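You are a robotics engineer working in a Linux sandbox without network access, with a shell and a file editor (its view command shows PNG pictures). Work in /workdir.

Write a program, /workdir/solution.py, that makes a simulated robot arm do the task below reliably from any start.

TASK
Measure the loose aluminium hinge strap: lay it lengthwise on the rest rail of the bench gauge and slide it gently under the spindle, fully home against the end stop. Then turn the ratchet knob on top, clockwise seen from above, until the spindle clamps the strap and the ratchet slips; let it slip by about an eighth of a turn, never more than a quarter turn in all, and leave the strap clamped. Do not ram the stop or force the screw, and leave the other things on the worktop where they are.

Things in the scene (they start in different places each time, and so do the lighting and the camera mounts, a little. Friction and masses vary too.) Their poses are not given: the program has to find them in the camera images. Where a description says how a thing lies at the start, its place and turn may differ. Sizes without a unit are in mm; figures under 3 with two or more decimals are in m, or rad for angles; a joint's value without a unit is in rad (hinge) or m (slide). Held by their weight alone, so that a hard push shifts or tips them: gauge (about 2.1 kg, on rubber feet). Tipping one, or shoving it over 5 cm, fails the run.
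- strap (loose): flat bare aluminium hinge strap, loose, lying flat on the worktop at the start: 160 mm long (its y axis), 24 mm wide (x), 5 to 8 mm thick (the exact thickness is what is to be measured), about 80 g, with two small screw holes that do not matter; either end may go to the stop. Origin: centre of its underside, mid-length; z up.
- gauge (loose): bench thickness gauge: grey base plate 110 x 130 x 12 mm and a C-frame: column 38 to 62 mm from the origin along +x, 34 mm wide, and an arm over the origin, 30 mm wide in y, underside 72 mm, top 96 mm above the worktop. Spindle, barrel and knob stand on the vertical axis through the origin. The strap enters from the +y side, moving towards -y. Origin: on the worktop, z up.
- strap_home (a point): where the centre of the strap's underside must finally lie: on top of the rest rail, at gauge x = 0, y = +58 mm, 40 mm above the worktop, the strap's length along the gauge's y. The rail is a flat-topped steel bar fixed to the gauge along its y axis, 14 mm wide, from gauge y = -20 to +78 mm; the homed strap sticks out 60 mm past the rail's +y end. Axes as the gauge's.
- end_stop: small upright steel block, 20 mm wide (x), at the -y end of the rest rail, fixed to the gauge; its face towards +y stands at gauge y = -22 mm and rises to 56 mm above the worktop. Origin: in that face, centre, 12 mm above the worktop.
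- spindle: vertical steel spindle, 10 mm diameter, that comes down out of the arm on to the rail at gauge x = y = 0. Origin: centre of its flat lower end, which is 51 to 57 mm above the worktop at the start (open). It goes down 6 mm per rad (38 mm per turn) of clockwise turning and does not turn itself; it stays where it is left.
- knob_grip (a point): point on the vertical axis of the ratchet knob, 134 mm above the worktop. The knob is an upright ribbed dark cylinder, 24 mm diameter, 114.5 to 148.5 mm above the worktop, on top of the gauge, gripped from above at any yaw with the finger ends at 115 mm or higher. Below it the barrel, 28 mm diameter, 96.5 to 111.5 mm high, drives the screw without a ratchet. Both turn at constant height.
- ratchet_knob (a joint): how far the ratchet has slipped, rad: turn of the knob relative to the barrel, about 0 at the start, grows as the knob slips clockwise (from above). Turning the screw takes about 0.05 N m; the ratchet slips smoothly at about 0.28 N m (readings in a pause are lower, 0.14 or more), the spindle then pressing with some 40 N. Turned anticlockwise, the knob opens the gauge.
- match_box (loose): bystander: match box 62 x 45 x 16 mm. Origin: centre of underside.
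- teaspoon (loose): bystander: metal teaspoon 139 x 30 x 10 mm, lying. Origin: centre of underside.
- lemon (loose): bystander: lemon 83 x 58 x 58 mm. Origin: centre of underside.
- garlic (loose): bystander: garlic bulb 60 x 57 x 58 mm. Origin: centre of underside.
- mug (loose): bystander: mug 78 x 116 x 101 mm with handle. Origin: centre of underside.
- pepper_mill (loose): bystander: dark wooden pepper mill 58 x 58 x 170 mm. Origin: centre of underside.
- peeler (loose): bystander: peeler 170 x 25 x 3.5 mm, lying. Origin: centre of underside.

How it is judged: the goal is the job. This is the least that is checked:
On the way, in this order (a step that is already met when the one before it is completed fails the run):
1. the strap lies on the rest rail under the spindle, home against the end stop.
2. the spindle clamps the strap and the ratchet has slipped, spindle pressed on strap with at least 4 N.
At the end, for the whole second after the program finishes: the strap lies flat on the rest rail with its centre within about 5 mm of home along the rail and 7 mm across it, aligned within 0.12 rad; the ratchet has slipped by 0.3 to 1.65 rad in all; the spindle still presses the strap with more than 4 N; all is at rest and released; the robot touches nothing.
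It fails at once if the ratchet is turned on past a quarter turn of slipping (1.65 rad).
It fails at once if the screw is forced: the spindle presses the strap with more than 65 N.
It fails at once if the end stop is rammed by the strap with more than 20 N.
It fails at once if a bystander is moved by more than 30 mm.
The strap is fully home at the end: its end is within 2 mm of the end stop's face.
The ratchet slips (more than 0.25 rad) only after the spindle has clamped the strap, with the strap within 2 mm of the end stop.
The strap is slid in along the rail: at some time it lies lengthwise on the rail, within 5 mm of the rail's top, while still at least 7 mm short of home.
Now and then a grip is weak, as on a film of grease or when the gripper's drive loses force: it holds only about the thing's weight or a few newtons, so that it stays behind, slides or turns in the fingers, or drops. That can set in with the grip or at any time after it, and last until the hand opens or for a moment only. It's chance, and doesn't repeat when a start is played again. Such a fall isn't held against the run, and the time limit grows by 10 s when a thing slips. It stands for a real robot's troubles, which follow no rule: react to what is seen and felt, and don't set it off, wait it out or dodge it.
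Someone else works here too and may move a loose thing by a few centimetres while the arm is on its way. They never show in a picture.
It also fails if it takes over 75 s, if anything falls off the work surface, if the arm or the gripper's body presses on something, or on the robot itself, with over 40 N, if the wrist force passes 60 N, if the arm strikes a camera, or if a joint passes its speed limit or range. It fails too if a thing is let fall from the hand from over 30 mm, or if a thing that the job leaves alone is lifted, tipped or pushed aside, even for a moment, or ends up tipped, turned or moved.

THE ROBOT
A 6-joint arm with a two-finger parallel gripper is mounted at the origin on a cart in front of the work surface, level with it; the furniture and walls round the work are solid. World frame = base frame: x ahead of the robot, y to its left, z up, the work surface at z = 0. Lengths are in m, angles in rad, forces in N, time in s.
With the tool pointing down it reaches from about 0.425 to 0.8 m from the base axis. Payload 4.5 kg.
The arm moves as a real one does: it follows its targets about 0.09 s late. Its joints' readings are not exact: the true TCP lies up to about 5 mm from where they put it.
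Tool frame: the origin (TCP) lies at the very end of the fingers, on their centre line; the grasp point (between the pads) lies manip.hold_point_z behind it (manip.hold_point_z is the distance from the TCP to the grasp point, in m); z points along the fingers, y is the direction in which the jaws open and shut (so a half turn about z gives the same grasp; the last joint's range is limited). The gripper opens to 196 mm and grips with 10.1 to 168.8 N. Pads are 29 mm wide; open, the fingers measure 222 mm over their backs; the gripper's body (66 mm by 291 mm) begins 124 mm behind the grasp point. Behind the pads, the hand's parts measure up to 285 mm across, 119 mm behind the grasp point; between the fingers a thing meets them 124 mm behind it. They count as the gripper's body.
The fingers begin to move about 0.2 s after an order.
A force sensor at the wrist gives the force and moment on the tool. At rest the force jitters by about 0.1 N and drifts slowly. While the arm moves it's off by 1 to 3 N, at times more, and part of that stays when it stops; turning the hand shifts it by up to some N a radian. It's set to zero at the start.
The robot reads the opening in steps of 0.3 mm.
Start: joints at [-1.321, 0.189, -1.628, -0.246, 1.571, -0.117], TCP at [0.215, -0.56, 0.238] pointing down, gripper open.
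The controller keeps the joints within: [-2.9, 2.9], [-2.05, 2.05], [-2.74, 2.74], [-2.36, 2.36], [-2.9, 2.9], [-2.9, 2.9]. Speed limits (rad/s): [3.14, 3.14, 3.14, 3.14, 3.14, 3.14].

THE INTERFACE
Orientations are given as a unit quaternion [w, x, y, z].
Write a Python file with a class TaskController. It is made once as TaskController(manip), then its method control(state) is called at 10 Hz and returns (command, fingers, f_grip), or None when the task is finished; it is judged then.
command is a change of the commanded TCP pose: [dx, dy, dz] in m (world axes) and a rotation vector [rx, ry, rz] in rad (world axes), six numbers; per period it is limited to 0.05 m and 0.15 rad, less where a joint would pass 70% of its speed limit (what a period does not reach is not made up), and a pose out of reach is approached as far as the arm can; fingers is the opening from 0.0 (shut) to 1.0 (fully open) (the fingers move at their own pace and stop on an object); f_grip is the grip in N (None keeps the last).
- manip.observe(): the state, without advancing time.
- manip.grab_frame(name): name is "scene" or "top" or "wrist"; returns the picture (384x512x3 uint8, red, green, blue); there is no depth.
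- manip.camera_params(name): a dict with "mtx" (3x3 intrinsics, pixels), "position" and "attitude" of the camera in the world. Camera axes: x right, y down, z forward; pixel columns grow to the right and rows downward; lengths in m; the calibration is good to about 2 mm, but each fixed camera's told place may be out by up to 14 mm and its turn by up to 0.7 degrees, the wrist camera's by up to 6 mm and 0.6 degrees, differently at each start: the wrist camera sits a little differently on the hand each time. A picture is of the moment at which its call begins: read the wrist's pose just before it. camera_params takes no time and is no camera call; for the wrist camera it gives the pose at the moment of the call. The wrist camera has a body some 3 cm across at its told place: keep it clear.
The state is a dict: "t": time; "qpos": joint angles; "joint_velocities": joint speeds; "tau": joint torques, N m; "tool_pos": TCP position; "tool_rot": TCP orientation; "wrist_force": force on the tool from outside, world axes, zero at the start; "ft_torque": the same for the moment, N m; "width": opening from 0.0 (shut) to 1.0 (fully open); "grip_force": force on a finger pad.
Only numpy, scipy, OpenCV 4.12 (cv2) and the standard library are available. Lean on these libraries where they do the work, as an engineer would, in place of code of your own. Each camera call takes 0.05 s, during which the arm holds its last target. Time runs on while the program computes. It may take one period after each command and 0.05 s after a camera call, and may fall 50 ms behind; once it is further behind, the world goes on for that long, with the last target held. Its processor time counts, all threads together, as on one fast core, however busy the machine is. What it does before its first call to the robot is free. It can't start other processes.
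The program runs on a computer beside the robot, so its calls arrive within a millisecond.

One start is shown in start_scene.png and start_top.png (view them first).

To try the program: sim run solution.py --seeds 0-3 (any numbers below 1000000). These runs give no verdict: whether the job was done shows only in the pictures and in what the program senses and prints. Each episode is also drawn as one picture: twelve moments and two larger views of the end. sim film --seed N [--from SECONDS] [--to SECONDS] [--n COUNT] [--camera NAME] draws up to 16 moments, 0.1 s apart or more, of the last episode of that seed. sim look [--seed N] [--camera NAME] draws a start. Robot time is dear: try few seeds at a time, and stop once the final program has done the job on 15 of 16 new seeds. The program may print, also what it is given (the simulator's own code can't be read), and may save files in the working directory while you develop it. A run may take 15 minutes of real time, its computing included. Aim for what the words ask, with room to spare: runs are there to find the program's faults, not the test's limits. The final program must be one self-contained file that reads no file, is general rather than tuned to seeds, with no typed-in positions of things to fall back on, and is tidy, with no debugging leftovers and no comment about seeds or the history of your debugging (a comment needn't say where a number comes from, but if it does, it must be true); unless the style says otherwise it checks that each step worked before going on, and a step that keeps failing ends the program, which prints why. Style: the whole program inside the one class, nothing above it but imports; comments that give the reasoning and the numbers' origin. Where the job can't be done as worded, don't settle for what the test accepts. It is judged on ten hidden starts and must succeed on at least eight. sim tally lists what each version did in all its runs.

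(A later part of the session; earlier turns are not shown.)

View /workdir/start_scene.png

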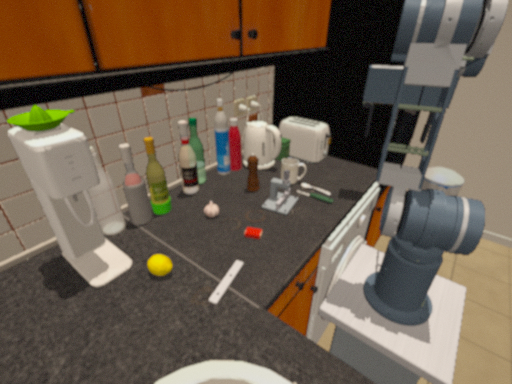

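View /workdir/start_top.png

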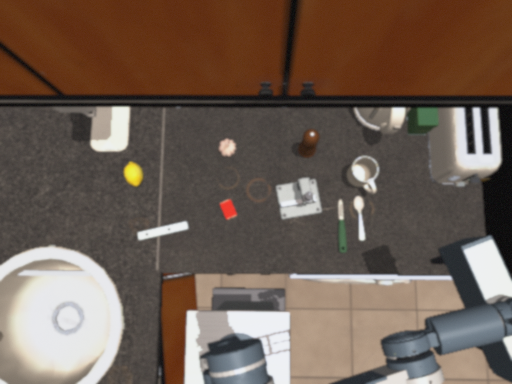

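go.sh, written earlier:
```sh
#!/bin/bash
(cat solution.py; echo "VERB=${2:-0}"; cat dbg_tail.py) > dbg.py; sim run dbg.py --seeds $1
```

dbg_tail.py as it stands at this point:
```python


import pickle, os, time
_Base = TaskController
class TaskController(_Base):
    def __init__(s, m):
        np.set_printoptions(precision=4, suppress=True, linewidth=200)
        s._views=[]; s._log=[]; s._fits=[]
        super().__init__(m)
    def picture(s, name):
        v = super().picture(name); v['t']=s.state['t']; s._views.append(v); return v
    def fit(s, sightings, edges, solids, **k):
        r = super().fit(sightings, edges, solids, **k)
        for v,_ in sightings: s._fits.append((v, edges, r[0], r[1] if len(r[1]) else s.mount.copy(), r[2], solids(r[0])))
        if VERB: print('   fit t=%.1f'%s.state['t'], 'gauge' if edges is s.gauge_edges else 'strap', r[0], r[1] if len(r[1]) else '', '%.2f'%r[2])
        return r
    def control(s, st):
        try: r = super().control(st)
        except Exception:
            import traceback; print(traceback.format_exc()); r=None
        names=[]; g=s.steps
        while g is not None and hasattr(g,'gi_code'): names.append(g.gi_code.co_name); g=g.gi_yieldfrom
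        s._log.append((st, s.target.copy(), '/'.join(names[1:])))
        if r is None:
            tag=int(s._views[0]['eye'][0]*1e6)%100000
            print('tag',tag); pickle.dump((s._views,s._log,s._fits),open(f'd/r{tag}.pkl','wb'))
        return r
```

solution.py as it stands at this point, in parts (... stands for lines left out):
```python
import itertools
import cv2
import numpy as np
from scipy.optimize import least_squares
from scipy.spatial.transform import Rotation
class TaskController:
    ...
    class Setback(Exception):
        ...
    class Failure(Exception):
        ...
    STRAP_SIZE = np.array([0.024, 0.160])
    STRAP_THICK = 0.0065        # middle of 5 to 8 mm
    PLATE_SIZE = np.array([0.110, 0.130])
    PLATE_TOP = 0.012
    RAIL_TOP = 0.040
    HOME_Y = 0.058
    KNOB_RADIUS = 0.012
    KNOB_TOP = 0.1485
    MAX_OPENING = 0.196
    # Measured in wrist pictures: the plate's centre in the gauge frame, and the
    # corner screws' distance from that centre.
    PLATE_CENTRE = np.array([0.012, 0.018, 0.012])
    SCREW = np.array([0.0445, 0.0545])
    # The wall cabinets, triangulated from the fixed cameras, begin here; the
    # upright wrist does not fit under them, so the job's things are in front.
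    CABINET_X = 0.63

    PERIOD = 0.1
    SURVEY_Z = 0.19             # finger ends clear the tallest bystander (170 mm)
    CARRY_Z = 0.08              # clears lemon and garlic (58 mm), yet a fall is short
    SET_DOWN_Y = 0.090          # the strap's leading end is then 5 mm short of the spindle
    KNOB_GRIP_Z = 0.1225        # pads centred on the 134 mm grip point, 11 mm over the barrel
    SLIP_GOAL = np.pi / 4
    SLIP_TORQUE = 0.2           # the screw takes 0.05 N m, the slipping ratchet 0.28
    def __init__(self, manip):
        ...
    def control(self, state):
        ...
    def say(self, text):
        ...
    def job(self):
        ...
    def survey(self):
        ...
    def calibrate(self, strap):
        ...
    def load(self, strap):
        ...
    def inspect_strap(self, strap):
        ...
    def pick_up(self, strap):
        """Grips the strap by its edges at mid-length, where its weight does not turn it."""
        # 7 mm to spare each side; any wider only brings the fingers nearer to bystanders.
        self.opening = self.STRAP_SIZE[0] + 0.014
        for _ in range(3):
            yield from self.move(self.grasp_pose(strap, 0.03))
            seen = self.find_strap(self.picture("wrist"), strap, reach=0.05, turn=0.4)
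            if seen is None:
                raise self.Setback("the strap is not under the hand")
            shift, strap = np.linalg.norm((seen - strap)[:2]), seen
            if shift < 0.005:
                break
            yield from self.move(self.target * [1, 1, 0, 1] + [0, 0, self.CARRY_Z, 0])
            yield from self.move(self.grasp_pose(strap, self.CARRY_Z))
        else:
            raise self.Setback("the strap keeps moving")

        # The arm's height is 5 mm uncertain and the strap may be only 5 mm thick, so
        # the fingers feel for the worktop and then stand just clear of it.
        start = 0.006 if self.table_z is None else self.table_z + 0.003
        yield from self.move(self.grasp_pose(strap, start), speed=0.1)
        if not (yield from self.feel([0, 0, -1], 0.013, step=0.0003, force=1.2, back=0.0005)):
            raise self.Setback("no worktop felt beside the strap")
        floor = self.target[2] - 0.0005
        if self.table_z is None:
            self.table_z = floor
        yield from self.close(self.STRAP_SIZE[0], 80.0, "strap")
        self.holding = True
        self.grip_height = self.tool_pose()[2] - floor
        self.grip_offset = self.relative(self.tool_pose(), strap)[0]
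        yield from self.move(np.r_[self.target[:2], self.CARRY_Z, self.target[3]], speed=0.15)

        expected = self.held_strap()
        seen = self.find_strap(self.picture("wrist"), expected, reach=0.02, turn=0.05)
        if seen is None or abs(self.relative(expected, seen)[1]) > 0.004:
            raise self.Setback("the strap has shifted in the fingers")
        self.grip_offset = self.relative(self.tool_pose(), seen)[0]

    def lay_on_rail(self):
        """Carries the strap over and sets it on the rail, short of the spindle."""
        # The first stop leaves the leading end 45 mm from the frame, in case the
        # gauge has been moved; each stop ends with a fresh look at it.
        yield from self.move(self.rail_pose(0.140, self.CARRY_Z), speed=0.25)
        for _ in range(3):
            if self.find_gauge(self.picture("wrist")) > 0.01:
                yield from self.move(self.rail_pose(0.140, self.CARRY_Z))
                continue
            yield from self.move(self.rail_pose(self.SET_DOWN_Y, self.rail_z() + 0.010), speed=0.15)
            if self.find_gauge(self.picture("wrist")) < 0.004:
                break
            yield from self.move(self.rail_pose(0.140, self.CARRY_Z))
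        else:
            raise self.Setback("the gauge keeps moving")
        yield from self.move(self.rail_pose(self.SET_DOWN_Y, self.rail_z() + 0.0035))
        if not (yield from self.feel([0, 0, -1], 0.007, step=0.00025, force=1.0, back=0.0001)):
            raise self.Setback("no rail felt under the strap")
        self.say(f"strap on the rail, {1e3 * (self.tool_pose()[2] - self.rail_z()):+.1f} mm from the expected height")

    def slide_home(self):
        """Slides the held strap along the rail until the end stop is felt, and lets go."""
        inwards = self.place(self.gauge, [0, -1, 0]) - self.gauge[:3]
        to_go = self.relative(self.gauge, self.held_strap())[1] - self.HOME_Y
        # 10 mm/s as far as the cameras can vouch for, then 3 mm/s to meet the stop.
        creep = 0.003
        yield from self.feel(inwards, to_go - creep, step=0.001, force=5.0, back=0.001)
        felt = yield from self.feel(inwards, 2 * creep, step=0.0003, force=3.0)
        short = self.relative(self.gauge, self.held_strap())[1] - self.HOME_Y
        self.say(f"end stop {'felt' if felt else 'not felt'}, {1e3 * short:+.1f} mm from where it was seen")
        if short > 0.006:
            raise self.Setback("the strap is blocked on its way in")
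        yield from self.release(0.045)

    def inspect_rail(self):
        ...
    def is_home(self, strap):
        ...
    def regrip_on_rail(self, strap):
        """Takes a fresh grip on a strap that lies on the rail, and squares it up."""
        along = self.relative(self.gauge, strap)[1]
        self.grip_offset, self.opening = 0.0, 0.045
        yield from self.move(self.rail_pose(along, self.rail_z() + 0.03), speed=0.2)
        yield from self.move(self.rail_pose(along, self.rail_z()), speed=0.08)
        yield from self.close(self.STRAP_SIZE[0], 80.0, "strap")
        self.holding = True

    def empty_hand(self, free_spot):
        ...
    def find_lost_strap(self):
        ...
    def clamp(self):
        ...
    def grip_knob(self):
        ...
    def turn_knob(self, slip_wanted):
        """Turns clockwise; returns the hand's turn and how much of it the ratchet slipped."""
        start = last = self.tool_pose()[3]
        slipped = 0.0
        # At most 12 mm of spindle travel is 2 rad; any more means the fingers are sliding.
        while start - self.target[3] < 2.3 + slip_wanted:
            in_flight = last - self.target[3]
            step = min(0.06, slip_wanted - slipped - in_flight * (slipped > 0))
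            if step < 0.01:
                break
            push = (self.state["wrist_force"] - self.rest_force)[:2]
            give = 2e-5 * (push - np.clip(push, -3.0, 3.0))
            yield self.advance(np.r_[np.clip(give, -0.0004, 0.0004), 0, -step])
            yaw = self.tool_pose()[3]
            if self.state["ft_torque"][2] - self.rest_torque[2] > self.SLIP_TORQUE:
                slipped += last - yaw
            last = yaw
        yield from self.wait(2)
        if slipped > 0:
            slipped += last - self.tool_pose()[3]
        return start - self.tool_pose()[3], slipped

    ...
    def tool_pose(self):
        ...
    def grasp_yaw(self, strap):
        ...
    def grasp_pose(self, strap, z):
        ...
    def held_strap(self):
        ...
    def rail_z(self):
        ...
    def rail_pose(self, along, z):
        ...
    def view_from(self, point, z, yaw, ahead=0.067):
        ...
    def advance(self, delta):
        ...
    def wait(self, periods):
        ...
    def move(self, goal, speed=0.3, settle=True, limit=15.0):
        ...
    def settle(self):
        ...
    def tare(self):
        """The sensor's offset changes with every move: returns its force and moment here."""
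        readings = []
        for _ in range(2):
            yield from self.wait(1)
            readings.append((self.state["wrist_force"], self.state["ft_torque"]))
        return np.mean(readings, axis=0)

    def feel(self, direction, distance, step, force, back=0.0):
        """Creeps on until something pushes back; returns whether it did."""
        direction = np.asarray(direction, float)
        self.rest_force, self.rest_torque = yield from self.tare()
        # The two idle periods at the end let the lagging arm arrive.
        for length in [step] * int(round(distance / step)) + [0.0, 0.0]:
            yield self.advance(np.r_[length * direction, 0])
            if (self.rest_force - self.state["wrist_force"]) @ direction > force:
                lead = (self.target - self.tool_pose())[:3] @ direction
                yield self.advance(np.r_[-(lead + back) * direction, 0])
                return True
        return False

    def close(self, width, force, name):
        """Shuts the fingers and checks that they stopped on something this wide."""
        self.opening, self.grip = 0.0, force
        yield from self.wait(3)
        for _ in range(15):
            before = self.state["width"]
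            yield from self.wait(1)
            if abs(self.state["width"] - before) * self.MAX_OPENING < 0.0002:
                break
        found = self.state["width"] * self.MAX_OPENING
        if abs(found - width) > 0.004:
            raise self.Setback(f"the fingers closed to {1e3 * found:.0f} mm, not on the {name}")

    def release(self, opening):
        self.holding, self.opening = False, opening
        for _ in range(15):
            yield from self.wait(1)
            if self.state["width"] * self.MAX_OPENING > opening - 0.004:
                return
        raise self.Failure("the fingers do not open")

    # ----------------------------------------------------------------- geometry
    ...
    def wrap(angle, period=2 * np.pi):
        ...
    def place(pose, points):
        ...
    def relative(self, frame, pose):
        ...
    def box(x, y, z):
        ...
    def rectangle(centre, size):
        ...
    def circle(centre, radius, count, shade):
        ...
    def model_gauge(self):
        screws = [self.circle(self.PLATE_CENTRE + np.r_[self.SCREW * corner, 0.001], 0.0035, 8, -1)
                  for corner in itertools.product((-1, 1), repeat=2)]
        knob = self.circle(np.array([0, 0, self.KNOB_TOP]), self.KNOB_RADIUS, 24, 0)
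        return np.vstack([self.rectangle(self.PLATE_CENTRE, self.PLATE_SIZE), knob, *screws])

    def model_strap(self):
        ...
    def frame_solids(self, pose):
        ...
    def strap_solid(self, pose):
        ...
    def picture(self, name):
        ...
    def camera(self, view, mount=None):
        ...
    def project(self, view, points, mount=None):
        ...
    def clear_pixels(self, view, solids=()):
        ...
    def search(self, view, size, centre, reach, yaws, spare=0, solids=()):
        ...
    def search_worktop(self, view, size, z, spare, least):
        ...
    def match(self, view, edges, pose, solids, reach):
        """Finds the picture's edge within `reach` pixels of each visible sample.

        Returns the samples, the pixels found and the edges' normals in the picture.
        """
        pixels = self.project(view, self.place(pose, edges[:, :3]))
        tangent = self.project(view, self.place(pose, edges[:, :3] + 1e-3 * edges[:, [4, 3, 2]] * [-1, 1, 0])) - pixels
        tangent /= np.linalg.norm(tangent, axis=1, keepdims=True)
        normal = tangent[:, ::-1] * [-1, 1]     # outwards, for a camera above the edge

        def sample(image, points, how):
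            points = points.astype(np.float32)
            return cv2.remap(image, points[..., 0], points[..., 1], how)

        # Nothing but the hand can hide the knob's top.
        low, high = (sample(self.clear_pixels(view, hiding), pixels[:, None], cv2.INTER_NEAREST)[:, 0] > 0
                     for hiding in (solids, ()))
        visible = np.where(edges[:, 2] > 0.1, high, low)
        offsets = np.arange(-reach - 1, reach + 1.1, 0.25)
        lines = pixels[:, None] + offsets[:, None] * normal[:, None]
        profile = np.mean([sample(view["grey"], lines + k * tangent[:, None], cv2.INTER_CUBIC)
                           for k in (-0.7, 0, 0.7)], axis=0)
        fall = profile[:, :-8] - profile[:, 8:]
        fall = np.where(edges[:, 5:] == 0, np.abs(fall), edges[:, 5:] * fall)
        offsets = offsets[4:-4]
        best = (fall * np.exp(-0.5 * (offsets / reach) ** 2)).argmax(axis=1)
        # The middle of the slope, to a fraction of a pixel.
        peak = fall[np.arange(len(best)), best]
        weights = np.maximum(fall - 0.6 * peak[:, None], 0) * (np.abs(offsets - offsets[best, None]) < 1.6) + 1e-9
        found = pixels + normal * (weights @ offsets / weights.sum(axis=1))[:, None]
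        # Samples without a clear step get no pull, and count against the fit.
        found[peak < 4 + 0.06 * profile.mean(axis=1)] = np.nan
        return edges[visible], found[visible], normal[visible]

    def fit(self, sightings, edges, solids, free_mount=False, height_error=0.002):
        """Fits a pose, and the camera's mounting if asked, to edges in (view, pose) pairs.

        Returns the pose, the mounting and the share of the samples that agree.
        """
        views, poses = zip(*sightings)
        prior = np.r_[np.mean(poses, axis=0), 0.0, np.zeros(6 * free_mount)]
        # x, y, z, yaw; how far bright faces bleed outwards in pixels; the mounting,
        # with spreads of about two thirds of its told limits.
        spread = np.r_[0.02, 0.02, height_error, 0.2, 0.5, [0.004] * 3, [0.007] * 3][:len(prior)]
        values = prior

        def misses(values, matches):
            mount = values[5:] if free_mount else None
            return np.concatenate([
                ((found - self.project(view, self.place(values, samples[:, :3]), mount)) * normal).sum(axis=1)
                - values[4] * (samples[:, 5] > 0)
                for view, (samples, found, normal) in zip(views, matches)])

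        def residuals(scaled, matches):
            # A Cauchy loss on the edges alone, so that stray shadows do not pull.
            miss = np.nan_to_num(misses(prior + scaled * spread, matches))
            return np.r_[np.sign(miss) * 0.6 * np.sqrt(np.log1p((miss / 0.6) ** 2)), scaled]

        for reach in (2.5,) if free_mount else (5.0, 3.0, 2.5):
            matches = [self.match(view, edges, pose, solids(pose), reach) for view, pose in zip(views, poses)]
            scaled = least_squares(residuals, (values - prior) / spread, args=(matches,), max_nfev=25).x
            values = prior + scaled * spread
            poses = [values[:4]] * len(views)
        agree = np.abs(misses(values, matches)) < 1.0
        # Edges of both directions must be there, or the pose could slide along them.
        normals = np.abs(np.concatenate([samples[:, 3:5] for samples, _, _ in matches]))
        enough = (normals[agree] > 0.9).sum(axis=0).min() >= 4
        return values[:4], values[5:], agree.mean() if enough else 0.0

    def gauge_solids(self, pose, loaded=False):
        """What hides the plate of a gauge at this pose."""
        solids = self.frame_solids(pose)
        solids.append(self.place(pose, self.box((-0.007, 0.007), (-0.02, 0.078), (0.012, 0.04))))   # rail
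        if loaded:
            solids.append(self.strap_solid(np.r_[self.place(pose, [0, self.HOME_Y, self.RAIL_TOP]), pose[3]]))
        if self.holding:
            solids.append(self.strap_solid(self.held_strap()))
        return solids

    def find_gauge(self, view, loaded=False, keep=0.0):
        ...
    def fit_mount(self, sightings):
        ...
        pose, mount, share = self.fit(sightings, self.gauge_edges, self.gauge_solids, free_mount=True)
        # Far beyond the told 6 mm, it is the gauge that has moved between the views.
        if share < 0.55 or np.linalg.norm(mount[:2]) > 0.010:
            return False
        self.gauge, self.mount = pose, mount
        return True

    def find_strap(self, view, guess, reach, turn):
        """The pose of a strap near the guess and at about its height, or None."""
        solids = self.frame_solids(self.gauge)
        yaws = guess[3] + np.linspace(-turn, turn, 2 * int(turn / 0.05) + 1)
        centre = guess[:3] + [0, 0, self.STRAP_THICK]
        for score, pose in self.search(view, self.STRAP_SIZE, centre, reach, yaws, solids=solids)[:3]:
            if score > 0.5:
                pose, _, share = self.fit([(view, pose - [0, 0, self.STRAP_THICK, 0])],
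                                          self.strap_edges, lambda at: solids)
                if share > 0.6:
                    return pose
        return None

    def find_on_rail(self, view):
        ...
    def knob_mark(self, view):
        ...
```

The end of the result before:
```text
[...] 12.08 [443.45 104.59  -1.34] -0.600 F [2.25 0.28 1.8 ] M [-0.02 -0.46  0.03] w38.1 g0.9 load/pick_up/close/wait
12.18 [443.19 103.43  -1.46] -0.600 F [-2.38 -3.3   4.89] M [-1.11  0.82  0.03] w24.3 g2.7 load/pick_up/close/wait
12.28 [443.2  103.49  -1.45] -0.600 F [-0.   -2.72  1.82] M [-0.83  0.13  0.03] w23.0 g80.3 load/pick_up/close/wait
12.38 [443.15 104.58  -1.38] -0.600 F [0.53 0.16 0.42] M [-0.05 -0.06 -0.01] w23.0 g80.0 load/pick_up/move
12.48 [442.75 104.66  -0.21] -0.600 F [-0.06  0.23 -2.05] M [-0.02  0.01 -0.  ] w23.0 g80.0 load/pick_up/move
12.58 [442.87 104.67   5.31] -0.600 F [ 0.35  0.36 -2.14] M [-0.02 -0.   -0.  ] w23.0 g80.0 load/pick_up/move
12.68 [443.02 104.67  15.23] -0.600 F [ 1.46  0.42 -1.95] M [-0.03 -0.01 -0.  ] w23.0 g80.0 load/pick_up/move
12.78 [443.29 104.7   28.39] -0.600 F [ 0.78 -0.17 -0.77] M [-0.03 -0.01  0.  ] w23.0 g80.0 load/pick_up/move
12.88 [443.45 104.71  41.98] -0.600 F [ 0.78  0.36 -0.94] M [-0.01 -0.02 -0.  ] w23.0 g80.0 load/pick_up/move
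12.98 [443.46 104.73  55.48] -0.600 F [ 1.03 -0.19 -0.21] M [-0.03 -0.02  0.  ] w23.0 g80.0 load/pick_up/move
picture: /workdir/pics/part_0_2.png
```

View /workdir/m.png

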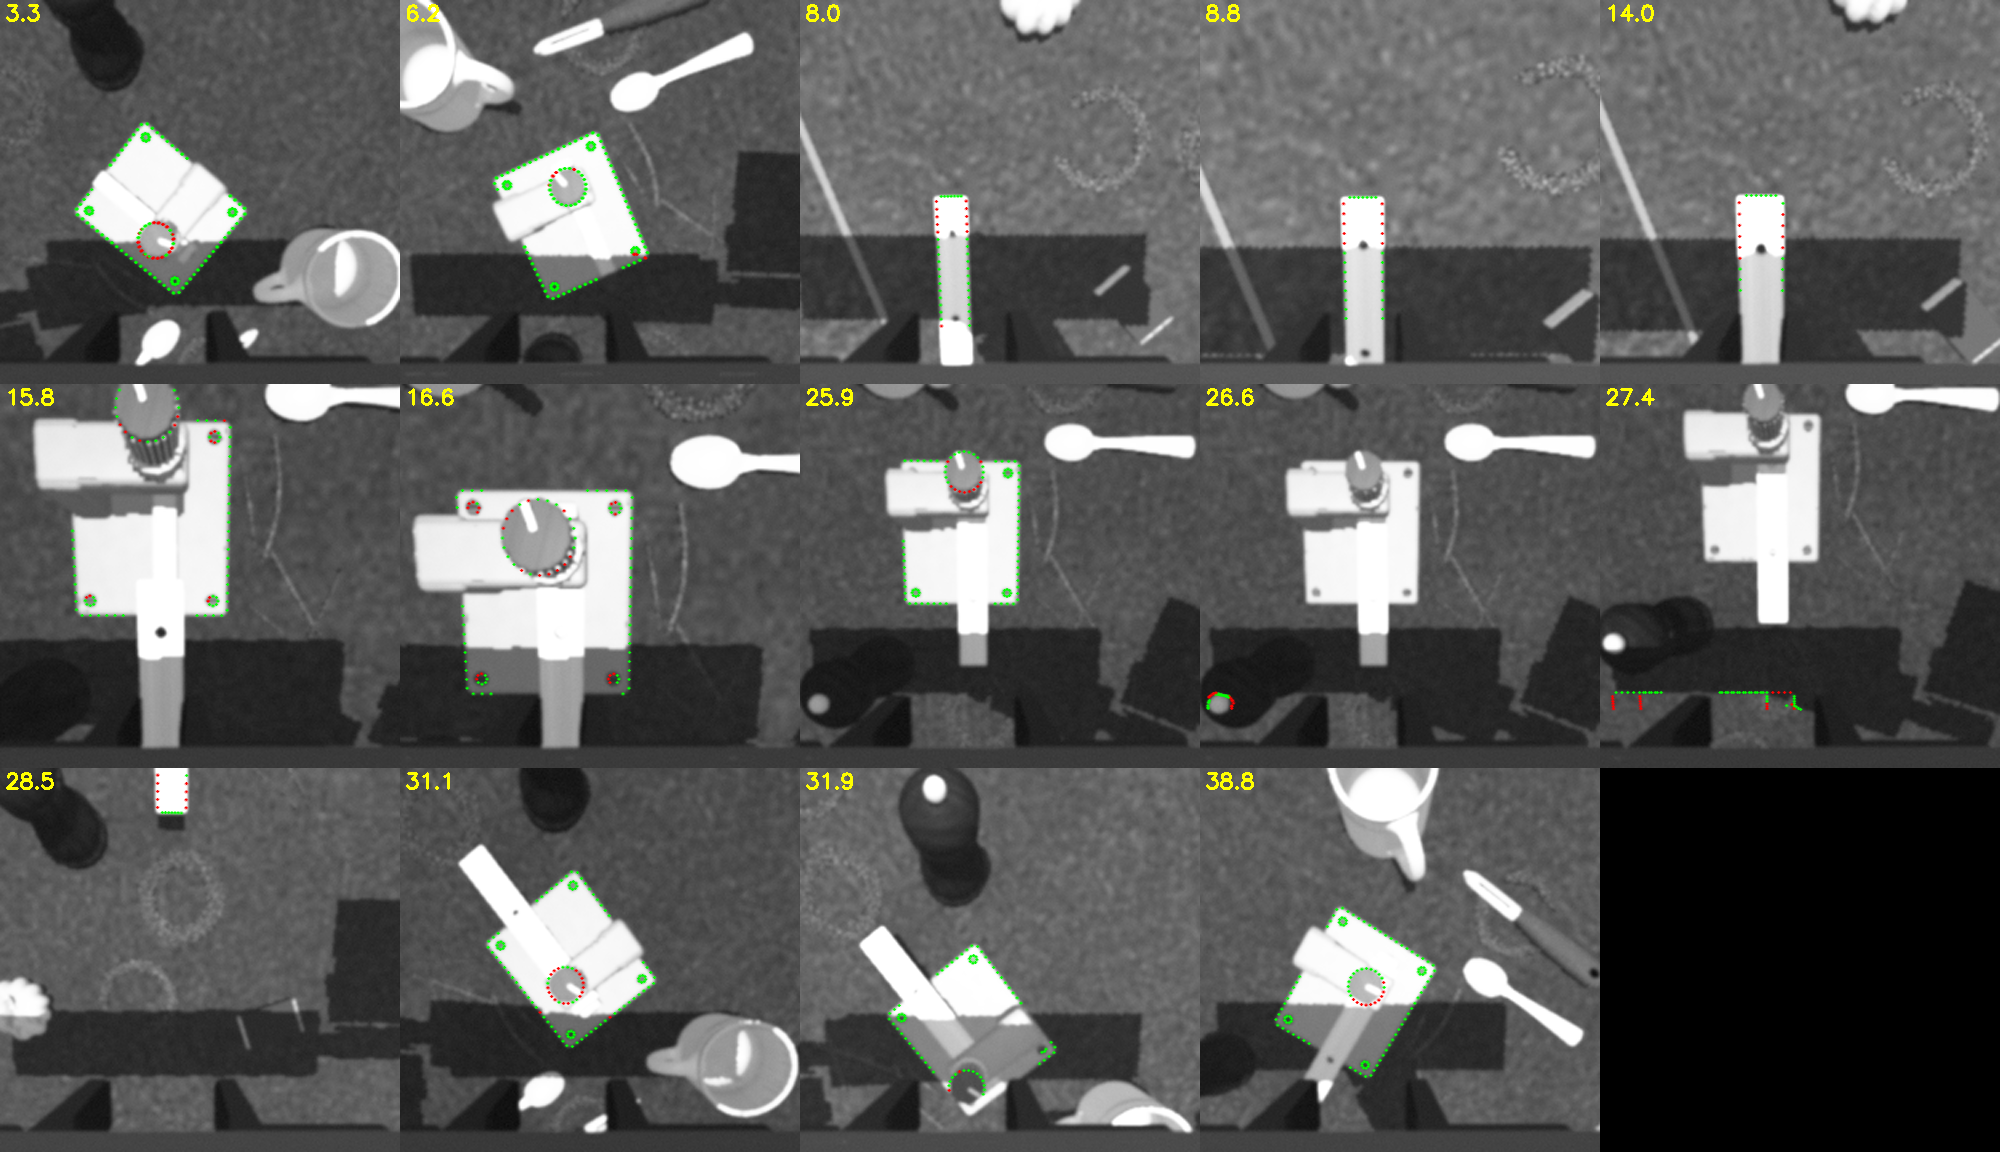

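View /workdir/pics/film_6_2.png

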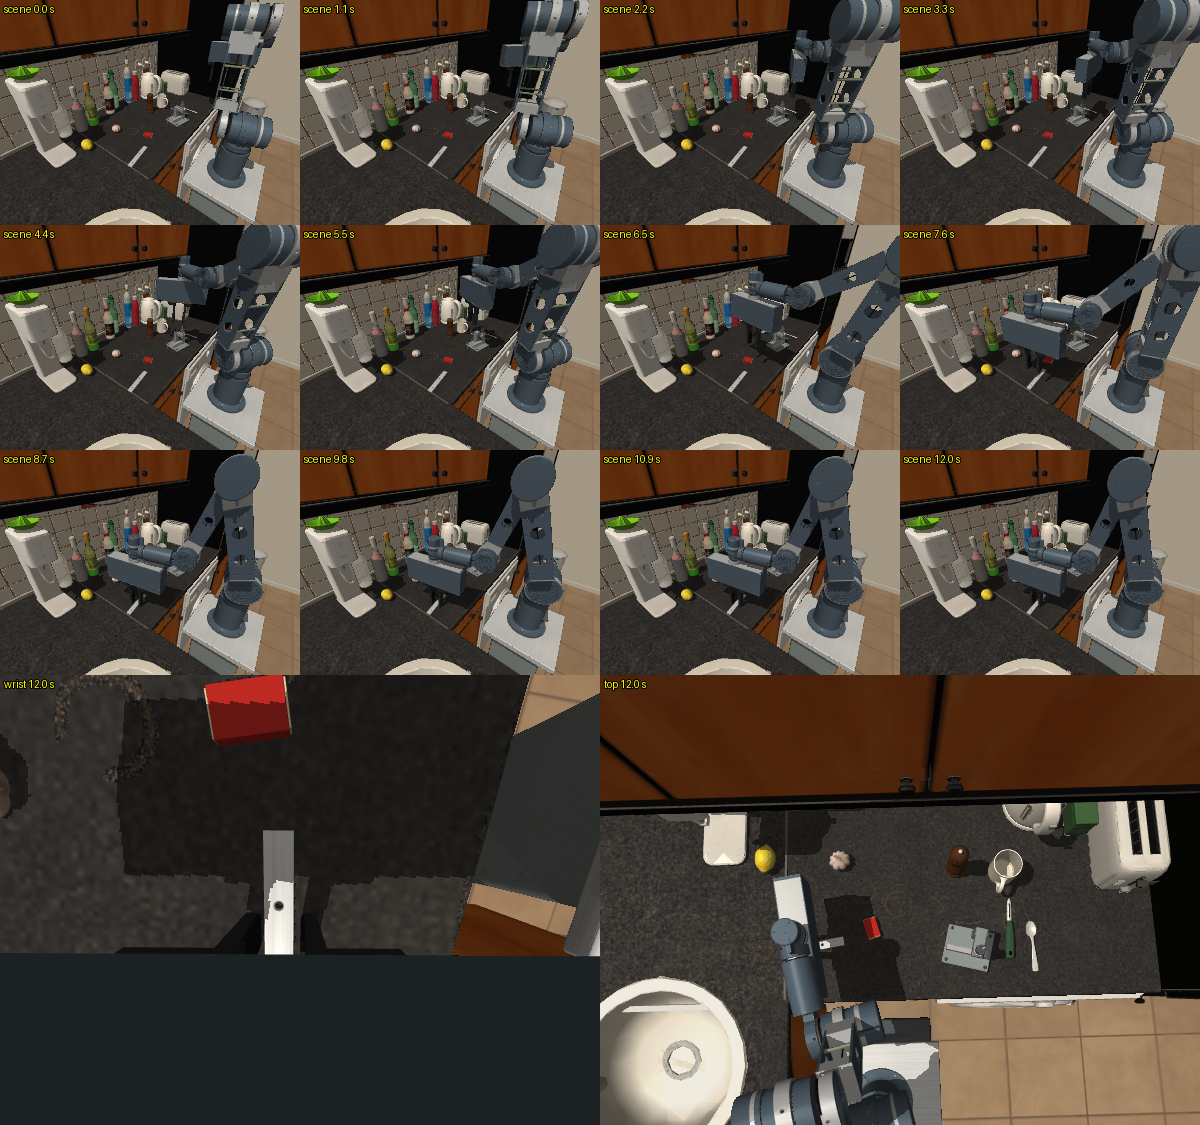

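```bash
cd /workdir; cat > ba2.py <<'E'
import pickle,sys,numpy as np,cv2
from solution import *
np.set_printoptions(precision=4,suppress=True,linewidth=200)
T=TaskController.__new__(TaskController)
for gam in (1,1.5,2.2):
  runs=[]
  for tag in sys.argv[1:]:
    V,L,F=pickle.load(open(f'd/r{tag}.pkl','rb')); obs=[]
    for v,e,p,m,sh,so in F[2:]:
        if len(e)>100 and sh>.6:
            T.mount=m; v=dict(v); g=v['grey']; v['grey']=(255*(g/255)**gam).astype(np.float32)
            s,f,n=T.match(v,e,p,so,2.5); ok=~np.isnan(f[:,0]); s,f,n=s[ok],f[ok],n[ok]
            q=(f-2*n).astype(np.float32); sat=cv2.remap(g,q[:,:1],q[:,1:],cv2.INTER_LINEAR)[:,0]>248
            obs.append((v,s,f,n,sat))
    runs.append((obs,np.r_[F[2][2],F[2][3]]))
  def res(x,raw=False):
    o=[];k=10
    for obs,x0 in runs:
        y=x[k:k+10];k+=10
        for v,s,f,n,sat in obs:
            P=s[:,:3].copy(); pl=s[:,5]==1; sc=s[:,5]==-1; kn=s[:,5]==0
            P[~kn,:2]+=x[0:2]*1e-3; P[sc,:2]+=np.sign(s[sc,:2]-[.012,.018])*x[2:4]*1e-3+s[sc,3:5]*x[4]*1e-3; P[kn,:2]+=s[kn,3:5]*x[5]*1e-3
            px=T.project(v,T.place(y,P),y[4:]); c=v['mtx'][:2,2]; d=(px-c)/266; px=px+266*d*(x[8]*(d**2).sum(1,keepdims=True)+x[9])
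            r=((f-px)*n).sum(1)-pl*np.where(sat,x[7],x[6]); o.append(np.sign(r)*.5*np.sqrt(np.log1p((r/.5)**2)))
        o.append(np.r_[y[2]/.003,y[4:7]/.004,y[7:]/.007])
    return np.concatenate(o)
  x=np.r_[np.zeros(10),np.concatenate([r[1] for r in runs])]
  r=least_squares(res,x,x_scale='jac');print(gam,r.x[:10],r.fun.std(),len(r.fun));print(r.x[10:].reshape(-1,10))
E
python3 ba2.py 4185 11789 8015
```

```text
1 [-0.8934  0.1309 -0.6589 -0.7144  0.4932 -0.3186 -0.607  -0.217  -0.0021  0.0102] 0.3314738799082561 2527
[[ 0.486  -0.0421 -0.0017  0.2761  0.0049 -0.0026 -0.0036  0.0032  0.0012 -0.0006]
 [ 0.545  -0.2541 -0.0007  0.0527 -0.0003 -0.0006 -0.0014  0.0034  0.004   0.0005]
 [ 0.484  -0.1739 -0.0032 -0.2504  0.0008  0.001  -0.0057  0.0015 -0.0004  0.0076]]
1.5 [-0.879   0.0219 -0.6538 -0.6977  0.6401 -0.2472 -0.787  -0.3672 -0.003   0.0097] 0.3379165472381307 2531
[[ 0.486  -0.042  -0.0017  0.2763  0.0049 -0.0027 -0.0036  0.0027  0.0014 -0.0006]
 [ 0.545  -0.254  -0.0006  0.0527 -0.0004 -0.0006 -0.0013  0.0035  0.0043  0.0008]
 [ 0.484  -0.1738 -0.0033 -0.2507  0.0007  0.0009 -0.0057  0.0013 -0.0001  0.0079]]
2.2 [-0.8672 -0.1249 -0.6605 -0.6925  0.8273 -0.1908 -1.0359 -0.5503 -0.0039  0.0093] 0.34485532855170625 2533
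[[ 0.486  -0.0419 -0.0016  0.2765  0.0047 -0.0028 -0.0035  0.0024  0.0017 -0.0007]
 [ 0.5451 -0.2538 -0.0006  0.0532 -0.0005 -0.0004 -0.0011  0.004   0.0047  0.0006]
 [ 0.484  -0.1737 -0.0032 -0.2502  0.0005  0.0009 -0.0056  0.0012  0.0004  0.0077]]
```

```bash
cd /workdir; sed -i 's/+x\[9\])/+0*x[9])/; s/(1,1.5,2.2)/(0.6,1)/' ba2.py; python3 ba2.py 4185 11789 8015; for t in 4185 11789 8015; do python3 ba2.py $t | tail -2; python3 -c "
import pickle;print(pickle.load(open('d/r$t.pkl','rb'))[0][1]['mtx'].ravel())"; done
```

```text
0.6 [-8.0561e-01  1.0848e-01 -4.8213e-01 -5.5937e-01  3.7946e-01 -3.3696e-01 -3.0173e-01  3.9158e-02  2.6435e-04 -4.1285e+10] 0.3305229128487701 2515
[[ 0.486  -0.0422 -0.0009  0.276   0.0048 -0.0027 -0.0023  0.0017  0.0018 -0.0005]
 [ 0.5449 -0.2541  0.0001  0.0527 -0.0004 -0.0011 -0.0001  0.0012  0.0046  0.0006]
 [ 0.4839 -0.1738 -0.0025 -0.2503  0.0007  0.0006 -0.0044 -0.0006  0.0001  0.0074]]
1 [-8.1252e-01  6.4576e-02 -4.8468e-01 -5.4980e-01  5.1378e-01 -3.1338e-01 -4.5433e-01 -9.3920e-02 -4.7391e-04 -1.3260e+13] 0.33445146246591423 2527
[[ 0.486  -0.0422 -0.0009  0.2762  0.0048 -0.003  -0.0023  0.0011  0.0019 -0.0006]
 [ 0.545  -0.254   0.0001  0.0526 -0.0005 -0.001  -0.0001  0.0013  0.0048  0.0007]
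 [ 0.4839 -0.1738 -0.0025 -0.2503  0.0006  0.0006 -0.0044 -0.0007  0.0003  0.0075]]
1 [-8.7911e-01  5.6004e-01 -6.2956e-01 -7.8013e-01  7.6767e-01 -6.2426e-01 -7.2365e-01 -3.2301e+08 -5.8003e-03 -5.8780e+07] 0.3224382149089245 840
[[ 0.486  -0.0425 -0.0002  0.2757  0.0047 -0.0041 -0.0012 -0.0012  0.0021 -0.0007]]
[266.51015076   0.         250.08504669   0.         266.51015076
 185.80904455   0.           0.           1.        ]
1 [-1.0448e+00 -2.5218e-02 -3.9251e-01 -3.7479e-01  4.6879e-01 -2.4690e-01 -2.8038e-01 -1.0138e-01  4.0658e-03  1.3810e+08] 0.32236971654535 840
[[ 0.5452 -0.2539 -0.0004  0.0524 -0.0005 -0.0005 -0.0009  0.0022  0.0051  0.0009]]
[266.51015076   0.         250.08504669   0.         266.51015076
 185.80904455   0.           0.           1.        ]
1 [-6.2331e-01 -5.9630e-02 -4.8099e-01 -6.1191e-01  3.5021e-01 -2.0122e-01 -4.0807e-01 -2.5303e-02 -1.9300e-04 -5.8219e+09] 0.32376473132698746 847
[[ 0.4838 -0.1737 -0.0026 -0.2502  0.0006  0.0007 -0.0046 -0.0005  0.0003  0.0076]]
[266.51015076   0.         250.08504669   0.         266.51015076
 185.80904455   0.           0.           1.        ]
```

```bash
cd /workdir; cat > ed.py <<'E'
class Ed:
    def __enter__(s): s.s=open('solution.py').read(); return s
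    def __call__(s,a,b):
        assert s.s.count(a)==1,(s.s.count(a),a)
        s.s=s.s.replace(a,b)
    def span(s,a,b,new):
        i=s.s.index(a); j=s.s.index(b,i); s.s=s.s[:i]+new+s.s[j:]
    def __exit__(s,t,*a):
        if t is None: open('solution.py','w').write(s.s)
E
python3 - <<'E'
from ed import Ed
with Ed() as r:
    r('[0.012, 0.018, 0.012]','[0.011, 0.018, 0.012]')
    r('[0.0445, 0.0545]','[0.044, 0.054]')
    r('0.001], 0.0035, 8','0.001], 0.004, 8')
    r.span('        start = 0.006 if','        self.holding = True','''        start = 0.0055 if self.table_z is None else self.table_z + 0.003
        yield from self.move(self.grasp_pose(strap, start), speed=0.1)
        floor = yield from self.feel([0, 0, -1], 0.012, step=0.0003, force=1.2, back=0.0015)
        if floor is None:
            raise self.Setback("no worktop felt beside the strap")
        floor = floor[2]
        if self.table_z is None:
            self.table_z = floor
        yield from self.hover(floor + 0.0007)
        yield from self.close(self.STRAP_SIZE[0], 80.0, "strap")
''')
    r('''self.rail_z() + 0.0035))
        if not (yield from self.feel([0, 0, -1], 0.007, step=0.00025, force=1.0, back=0.0001)):''','''self.rail_z() + 0.003))
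        if (yield from self.feel([0, 0, -1], 0.006, step=0.00025, force=1.0, back=0.0002)) is None:''')
    r("felt = yield from self.feel(inwards, 2 * creep, step=0.0003, force=3.0)","felt = (yield from self.feel(inwards, 2 * creep, step=0.0003, force=3.0)) is not None")
    r.span('    def feel(','    def close(','''    def feel(self, direction, distance, step, force, back=0.0):
        """Creeps on until something pushes back; returns the TCP pose there, or None.

        The arm is stiff (35 N/mm was measured on the worktop), so on contact the
        target is at once drawn back to `back` short of where the hand has stopped.
        """
        direction = np.asarray(direction, float)
        rest, _ = yield from self.tare()
        # The two idle periods at the end let the lagging arm arrive.
        for length in [step] * int(round(distance / step)) + [0.0, 0.0]:
            yield self.advance(np.r_[length * direction, 0])
            if (rest - self.state["wrist_force"]) @ direction > force:
                contact = self.tool_pose()
                lead = (self.target - contact)[:3] @ direction
                yield self.advance(np.r_[-(lead + back) * direction, 0])
                return contact
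        return None

    def hover(self, z):
        """Trims the measured height to z. Fingers that close while they touch the worktop jam."""
        for _ in range(5):
            yield from self.wait(2)
            error = z - self.tool_pose()[2]
            if abs(error) < 0.0003:
                self.target[2] = z
                return
            yield self.advance(np.r_[0, 0, error * (0.8 if error < 0 else 1.2), 0])
        raise self.Setback("the fingers will not stand just clear of the worktop")

''')
    r('''            push = (self.state["wrist_force"] - self.rest_force)[:2]
            give = 2e-5 * (push - np.clip(push, -3.0, 3.0))
            yield self.advance(np.r_[np.clip(give, -0.0004, 0.0004), 0, -step])''','''            push = self.state["wrist_force"] - self.rest_force
            give = 3e-5 * (push - np.clip(push, -1.5, 1.5))
            yield self.advance(np.r_[np.clip(give, -0.0004, 0.0004), -step])''')
    # two bleeds
    r('''        return edges[visible], found[visible], normal[visible]''','''        glaring = profile.max(axis=1) > 250
        return edges[visible], found[visible], normal[visible], glaring[visible]''')
    r("np.mean(poses, axis=0), 0.0, np.zeros(6 * free_mount)]","np.mean(poses, axis=0), np.zeros(2 + 6 * free_mount)]")
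    r("0.2, 0.5, [0.004]","0.2, 0.5, 0.8, [0.004]")
    r("mount = values[5:] if","mount = values[6:] if")
    r('''                - values[4] * (samples[:, 5] > 0)
                for view, (samples, found, normal) in''','''                - np.where(glaring, values[5], values[4]) * (samples[:, 5] > 0)
                for view, (samples, found, normal, glaring) in''')
    r.span("        # Edges of both directions","    def gauge_solids",'''        # It takes both sides and an end to pin a pose down.
        normals = np.concatenate([match[0][:, 3:5] for match in matches])[agree]
        enough = min((normals[:, 0] > 0.9).sum(), (normals[:, 0] < -0.9).sum(), (abs(normals[:, 1]) > 0.9).sum()) >= 4
        return values[:4], values[6:], agree.mean() if enough else 0.0

''')
    r('''guess, reach, turn):
        """The pose of a strap near the guess and at about its height, or None."""
        solids = self.frame_solids(self.gauge)
''','''guess, reach, turn):
        """The pose of a strap near the guess and at about its height, or None."""
        # In strong light the strap cannot be told from the plate, so that part is left out.
        plate = self.place(self.gauge, self.PLATE_CENTRE + self.box((-0.055, 0.055), (-0.065, 0.065), (0, -0.012)))
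        solids = self.frame_solids(self.gauge) + [plate]
''')
    r("if score > 0.5:\n","if score > 0.45:\n")
E
sed -i 's/s,f,n=T.match/s,f,n,_=T.match/' ov.py ba2.py
python3 - <<'E'
s=open('/workdir/dbg_tail.py').read()
s=s.replace("        if r is None:\n","        if np.linalg.norm(st['wrist_force'])>14: print('   F',st['t'],st['wrist_force'],names)\n        g=round(st['grip_force']/5)*5\n        if s.opening==0 and g!=getattr(s,'_g',0) and g>0: print('   grip %.1f %.1f w%.1f'%(st['t'],st['grip_force'],st['width']*196),names[1:3])\n        s._g=g\n        if r is None:\n")
open('/workdir/dbg_tail.py','w').write(s)
E
cat > t3.py <<'E'
import pickle,sys,numpy as np,cv2
from solution import *
np.set_printoptions(precision=4,suppress=True,linewidth=200)
for tag,ts in (('4185',(25.1,)),('11789',(25.9,26.6,27.4)),('8015',(25,))):
    V,L,F=pickle.load(open(f'd/r{tag}.pkl','rb'));T=TaskController.__new__(TaskController);T.holding=False
    T.gauge_edges=T.model_gauge();T.strap_edges=T.model_strap();T.mount=np.zeros(6);T.gauge=F[2][2];S=[]
    for v in V[1:3]: T.find_gauge(v);S.append((v,T.gauge))
    T.fit_mount(S);print(T.gauge,T.mount)
    for v in V:
        if min(abs(v['t']-t) for t in ts)<.11:
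            T.find_gauge(v,True);s=T.find_on_rail(v);print(T.gauge,T.relative(T.gauge,s) if s is not None else None)
E
python3 t3.py
```

```text
[ 0.4862 -0.042  -0.0021  0.2744] [ 0.0043 -0.0012 -0.0021  0.0058  0.0027  0.0005]
[ 0.4863 -0.0426 -0.0012  0.2763] [-0.0004  0.0588  0.0402  0.0049]
[ 0.5452 -0.2539 -0.0008  0.0525] [-0.0012 -0.0009 -0.0009  0.0013  0.0069  0.0014]
[ 0.5448 -0.2544 -0.0003  0.0516] [-0.0009  0.0581  0.0402  0.0097]
[ 0.5448 -0.2544 -0.0003  0.052 ] [-0.0011  0.0583  0.0402  0.0047]
[ 0.5448 -0.2547  0.0001  0.0522] [-0.0013  0.0583  0.0402  0.0024]
[ 0.4841 -0.1739 -0.0037 -0.2441] [-0.0002  0.0008 -0.0031  0.0009  0.0038  0.0007]
[ 0.4846 -0.1739 -0.0027 -0.2423] [-0.0016  0.0578  0.0401  0.0029]
```

```bash
cd /workdir; ./go.sh 2,11,20,23,7,9 2>&1 | grep -v drawn
```

```text
seed 2: ran (37.25 s, 0.65 s of it while the program computed)
  peaks (forces smoothed over 0.04 s; joint_speed as a share of its limit): {'wrist_N': 9.42, 'joint_speed': 0.45}; upsets: ['strap was moved 19 mm at 6.6 s']
  printed:
       grip 12.2 80.0 w22.6 ['load', 'pick_up']
    [18.1 s] strap on the rail, +0.0 mm from the expected height
    [22.9 s] end stop felt, +0.0 mm from where it was seen
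    [24.7 s] strap seen +0.3 mm from home, +0.3 mm across, turned -0.010 rad
       grip 29.8 60.0 w23.0 ['clamp', 'grip_knob']
    [35.8 s] hand turned 2.42, felt 0.78, marks -1.1070964677153181 2.8699606348497064
    [35.8 s] done: strap clamped, ratchet slipped about 0.78 rad
    tag 97470
seed 11: ran (37.89 s, 0.69 s of it while the program computed)
  peaks (forces smoothed over 0.04 s; joint_speed as a share of its limit): {'wrist_N': 10.45, 'joint_speed': 0.43}
  printed:
       grip 13.1 80.0 w22.6 ['load', 'pick_up']
    [19.3 s] strap on the rail, +0.5 mm from the expected height
    [24.2 s] end stop felt, -0.0 mm from where it was seen
    [26.0 s] strap seen -0.1 mm from home, +0.1 mm across, turned -0.004 rad
       grip 31.6 60.0 w23.0 ['clamp', 'grip_knob']
    [36.5 s] hand turned 1.76, felt 0.78, marks -1.8098436286425053 2.809603430038282
    [36.5 s] done: strap clamped, ratchet slipped about 0.78 rad
    tag 81503
seed 20: ran (35.59 s, 0.64 s of it while the program computed)
  peaks (forces smoothed over 0.04 s; joint_speed as a share of its limit): {'wrist_N': 8.1, 'joint_speed': 0.45}; upsets: ['strap was moved 26 mm at 4.4 s']
  printed:
       grip 12.1 80.0 w22.6 ['load', 'pick_up']
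    [17.2 s] strap on the rail, +0.1 mm from the expected height
    [22.0 s] end stop felt, +0.2 mm from where it was seen
    [23.8 s] strap seen +0.4 mm from home, -0.5 mm across, turned +0.002 rad
       grip 28.9 60.0 w23.0 ['clamp', 'grip_knob']
    [34.2 s] hand turned 2.00, felt 0.78, marks -1.164418272298457 -3.032123898824577
    [34.2 s] done: strap clamped, ratchet slipped about 0.78 rad
    tag 15183
seed 23: ran (37.28 s, 0.68 s of it while the program computed)
  peaks (forces smoothed over 0.04 s; joint_speed as a share of its limit): {'wrist_N': 10.82, 'joint_speed': 0.44}; upsets: ['strap was moved 27 mm at 6.5 s']
  printed:
       grip 12.6 80.0 w22.6 ['load', 'pick_up']
    [18.6 s] strap on the rail, +0.2 mm from the expected height
    [23.5 s] end stop felt, -0.2 mm from where it was seen
    [25.2 s] strap seen +0.4 mm from home, +0.5 mm across, turned -0.002 rad
       grip 30.6 60.0 w23.0 ['clamp', 'grip_knob']
    [35.9 s] hand turned 2.00, felt 0.78, marks -1.509551543665005 2.866333045453676
    [35.9 s] done: strap clamped, ratchet slipped about 0.78 rad
    tag 90681
seed 7: ran (37.13 s, 1.13 s of it while the program computed)
  peaks (forces smoothed over 0.04 s; joint_speed as a share of its limit): {'wrist_N': 9.68, 'joint_speed': 0.43}
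  printed:
       grip 12.9 80.0 w22.6 ['load', 'pick_up']
    [18.5 s] strap on the rail, +0.2 mm from the expected height
    [23.4 s] end stop felt, -0.0 mm from where it was seen
    [25.2 s] strap seen -1.2 mm from home, +0.3 mm across, turned +0.000 rad
       grip 30.7 60.0 w23.0 ['clamp', 'grip_knob']
    [35.8 s] hand turned 1.88, felt 0.78, marks -1.5553254757329806 2.976596593814941
    [35.8 s] done: strap clamped, ratchet slipped about 0.78 rad
    tag 3494
seed 9: ran (39.47 s, 0.52 s of it while the program computed)
  peaks (forces smoothed over 0.04 s; joint_speed as a share of its limit): {'wrist_N': 15.45, 'joint_speed': 0.44}; upsets: ['strap was moved 22 mm at 7.4 s']
  printed:
       F 13.1167 [-7.4041 -4.5841 12.5098] ['job', 'load', 'pick_up', 'feel']
       grip 13.8 80.0 w22.6 ['load', 'pick_up']
    [20.3 s] strap on the rail, +0.1 mm from the expected height
    [25.1 s] end stop felt, -0.0 mm from where it was seen
    [26.8 s] strap seen +1.1 mm from home, +0.2 mm across, turned -0.004 rad
       grip 31.7 60.0 w23.0 ['clamp', 'grip_knob']
    [38.1 s] hand turned 2.66, felt 0.78, marks -0.4398136706422324 -2.868738973116837
    [38.1 s] done: strap clamped, ratchet slipped about 0.78 rad
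    tag 87614
6 run
```

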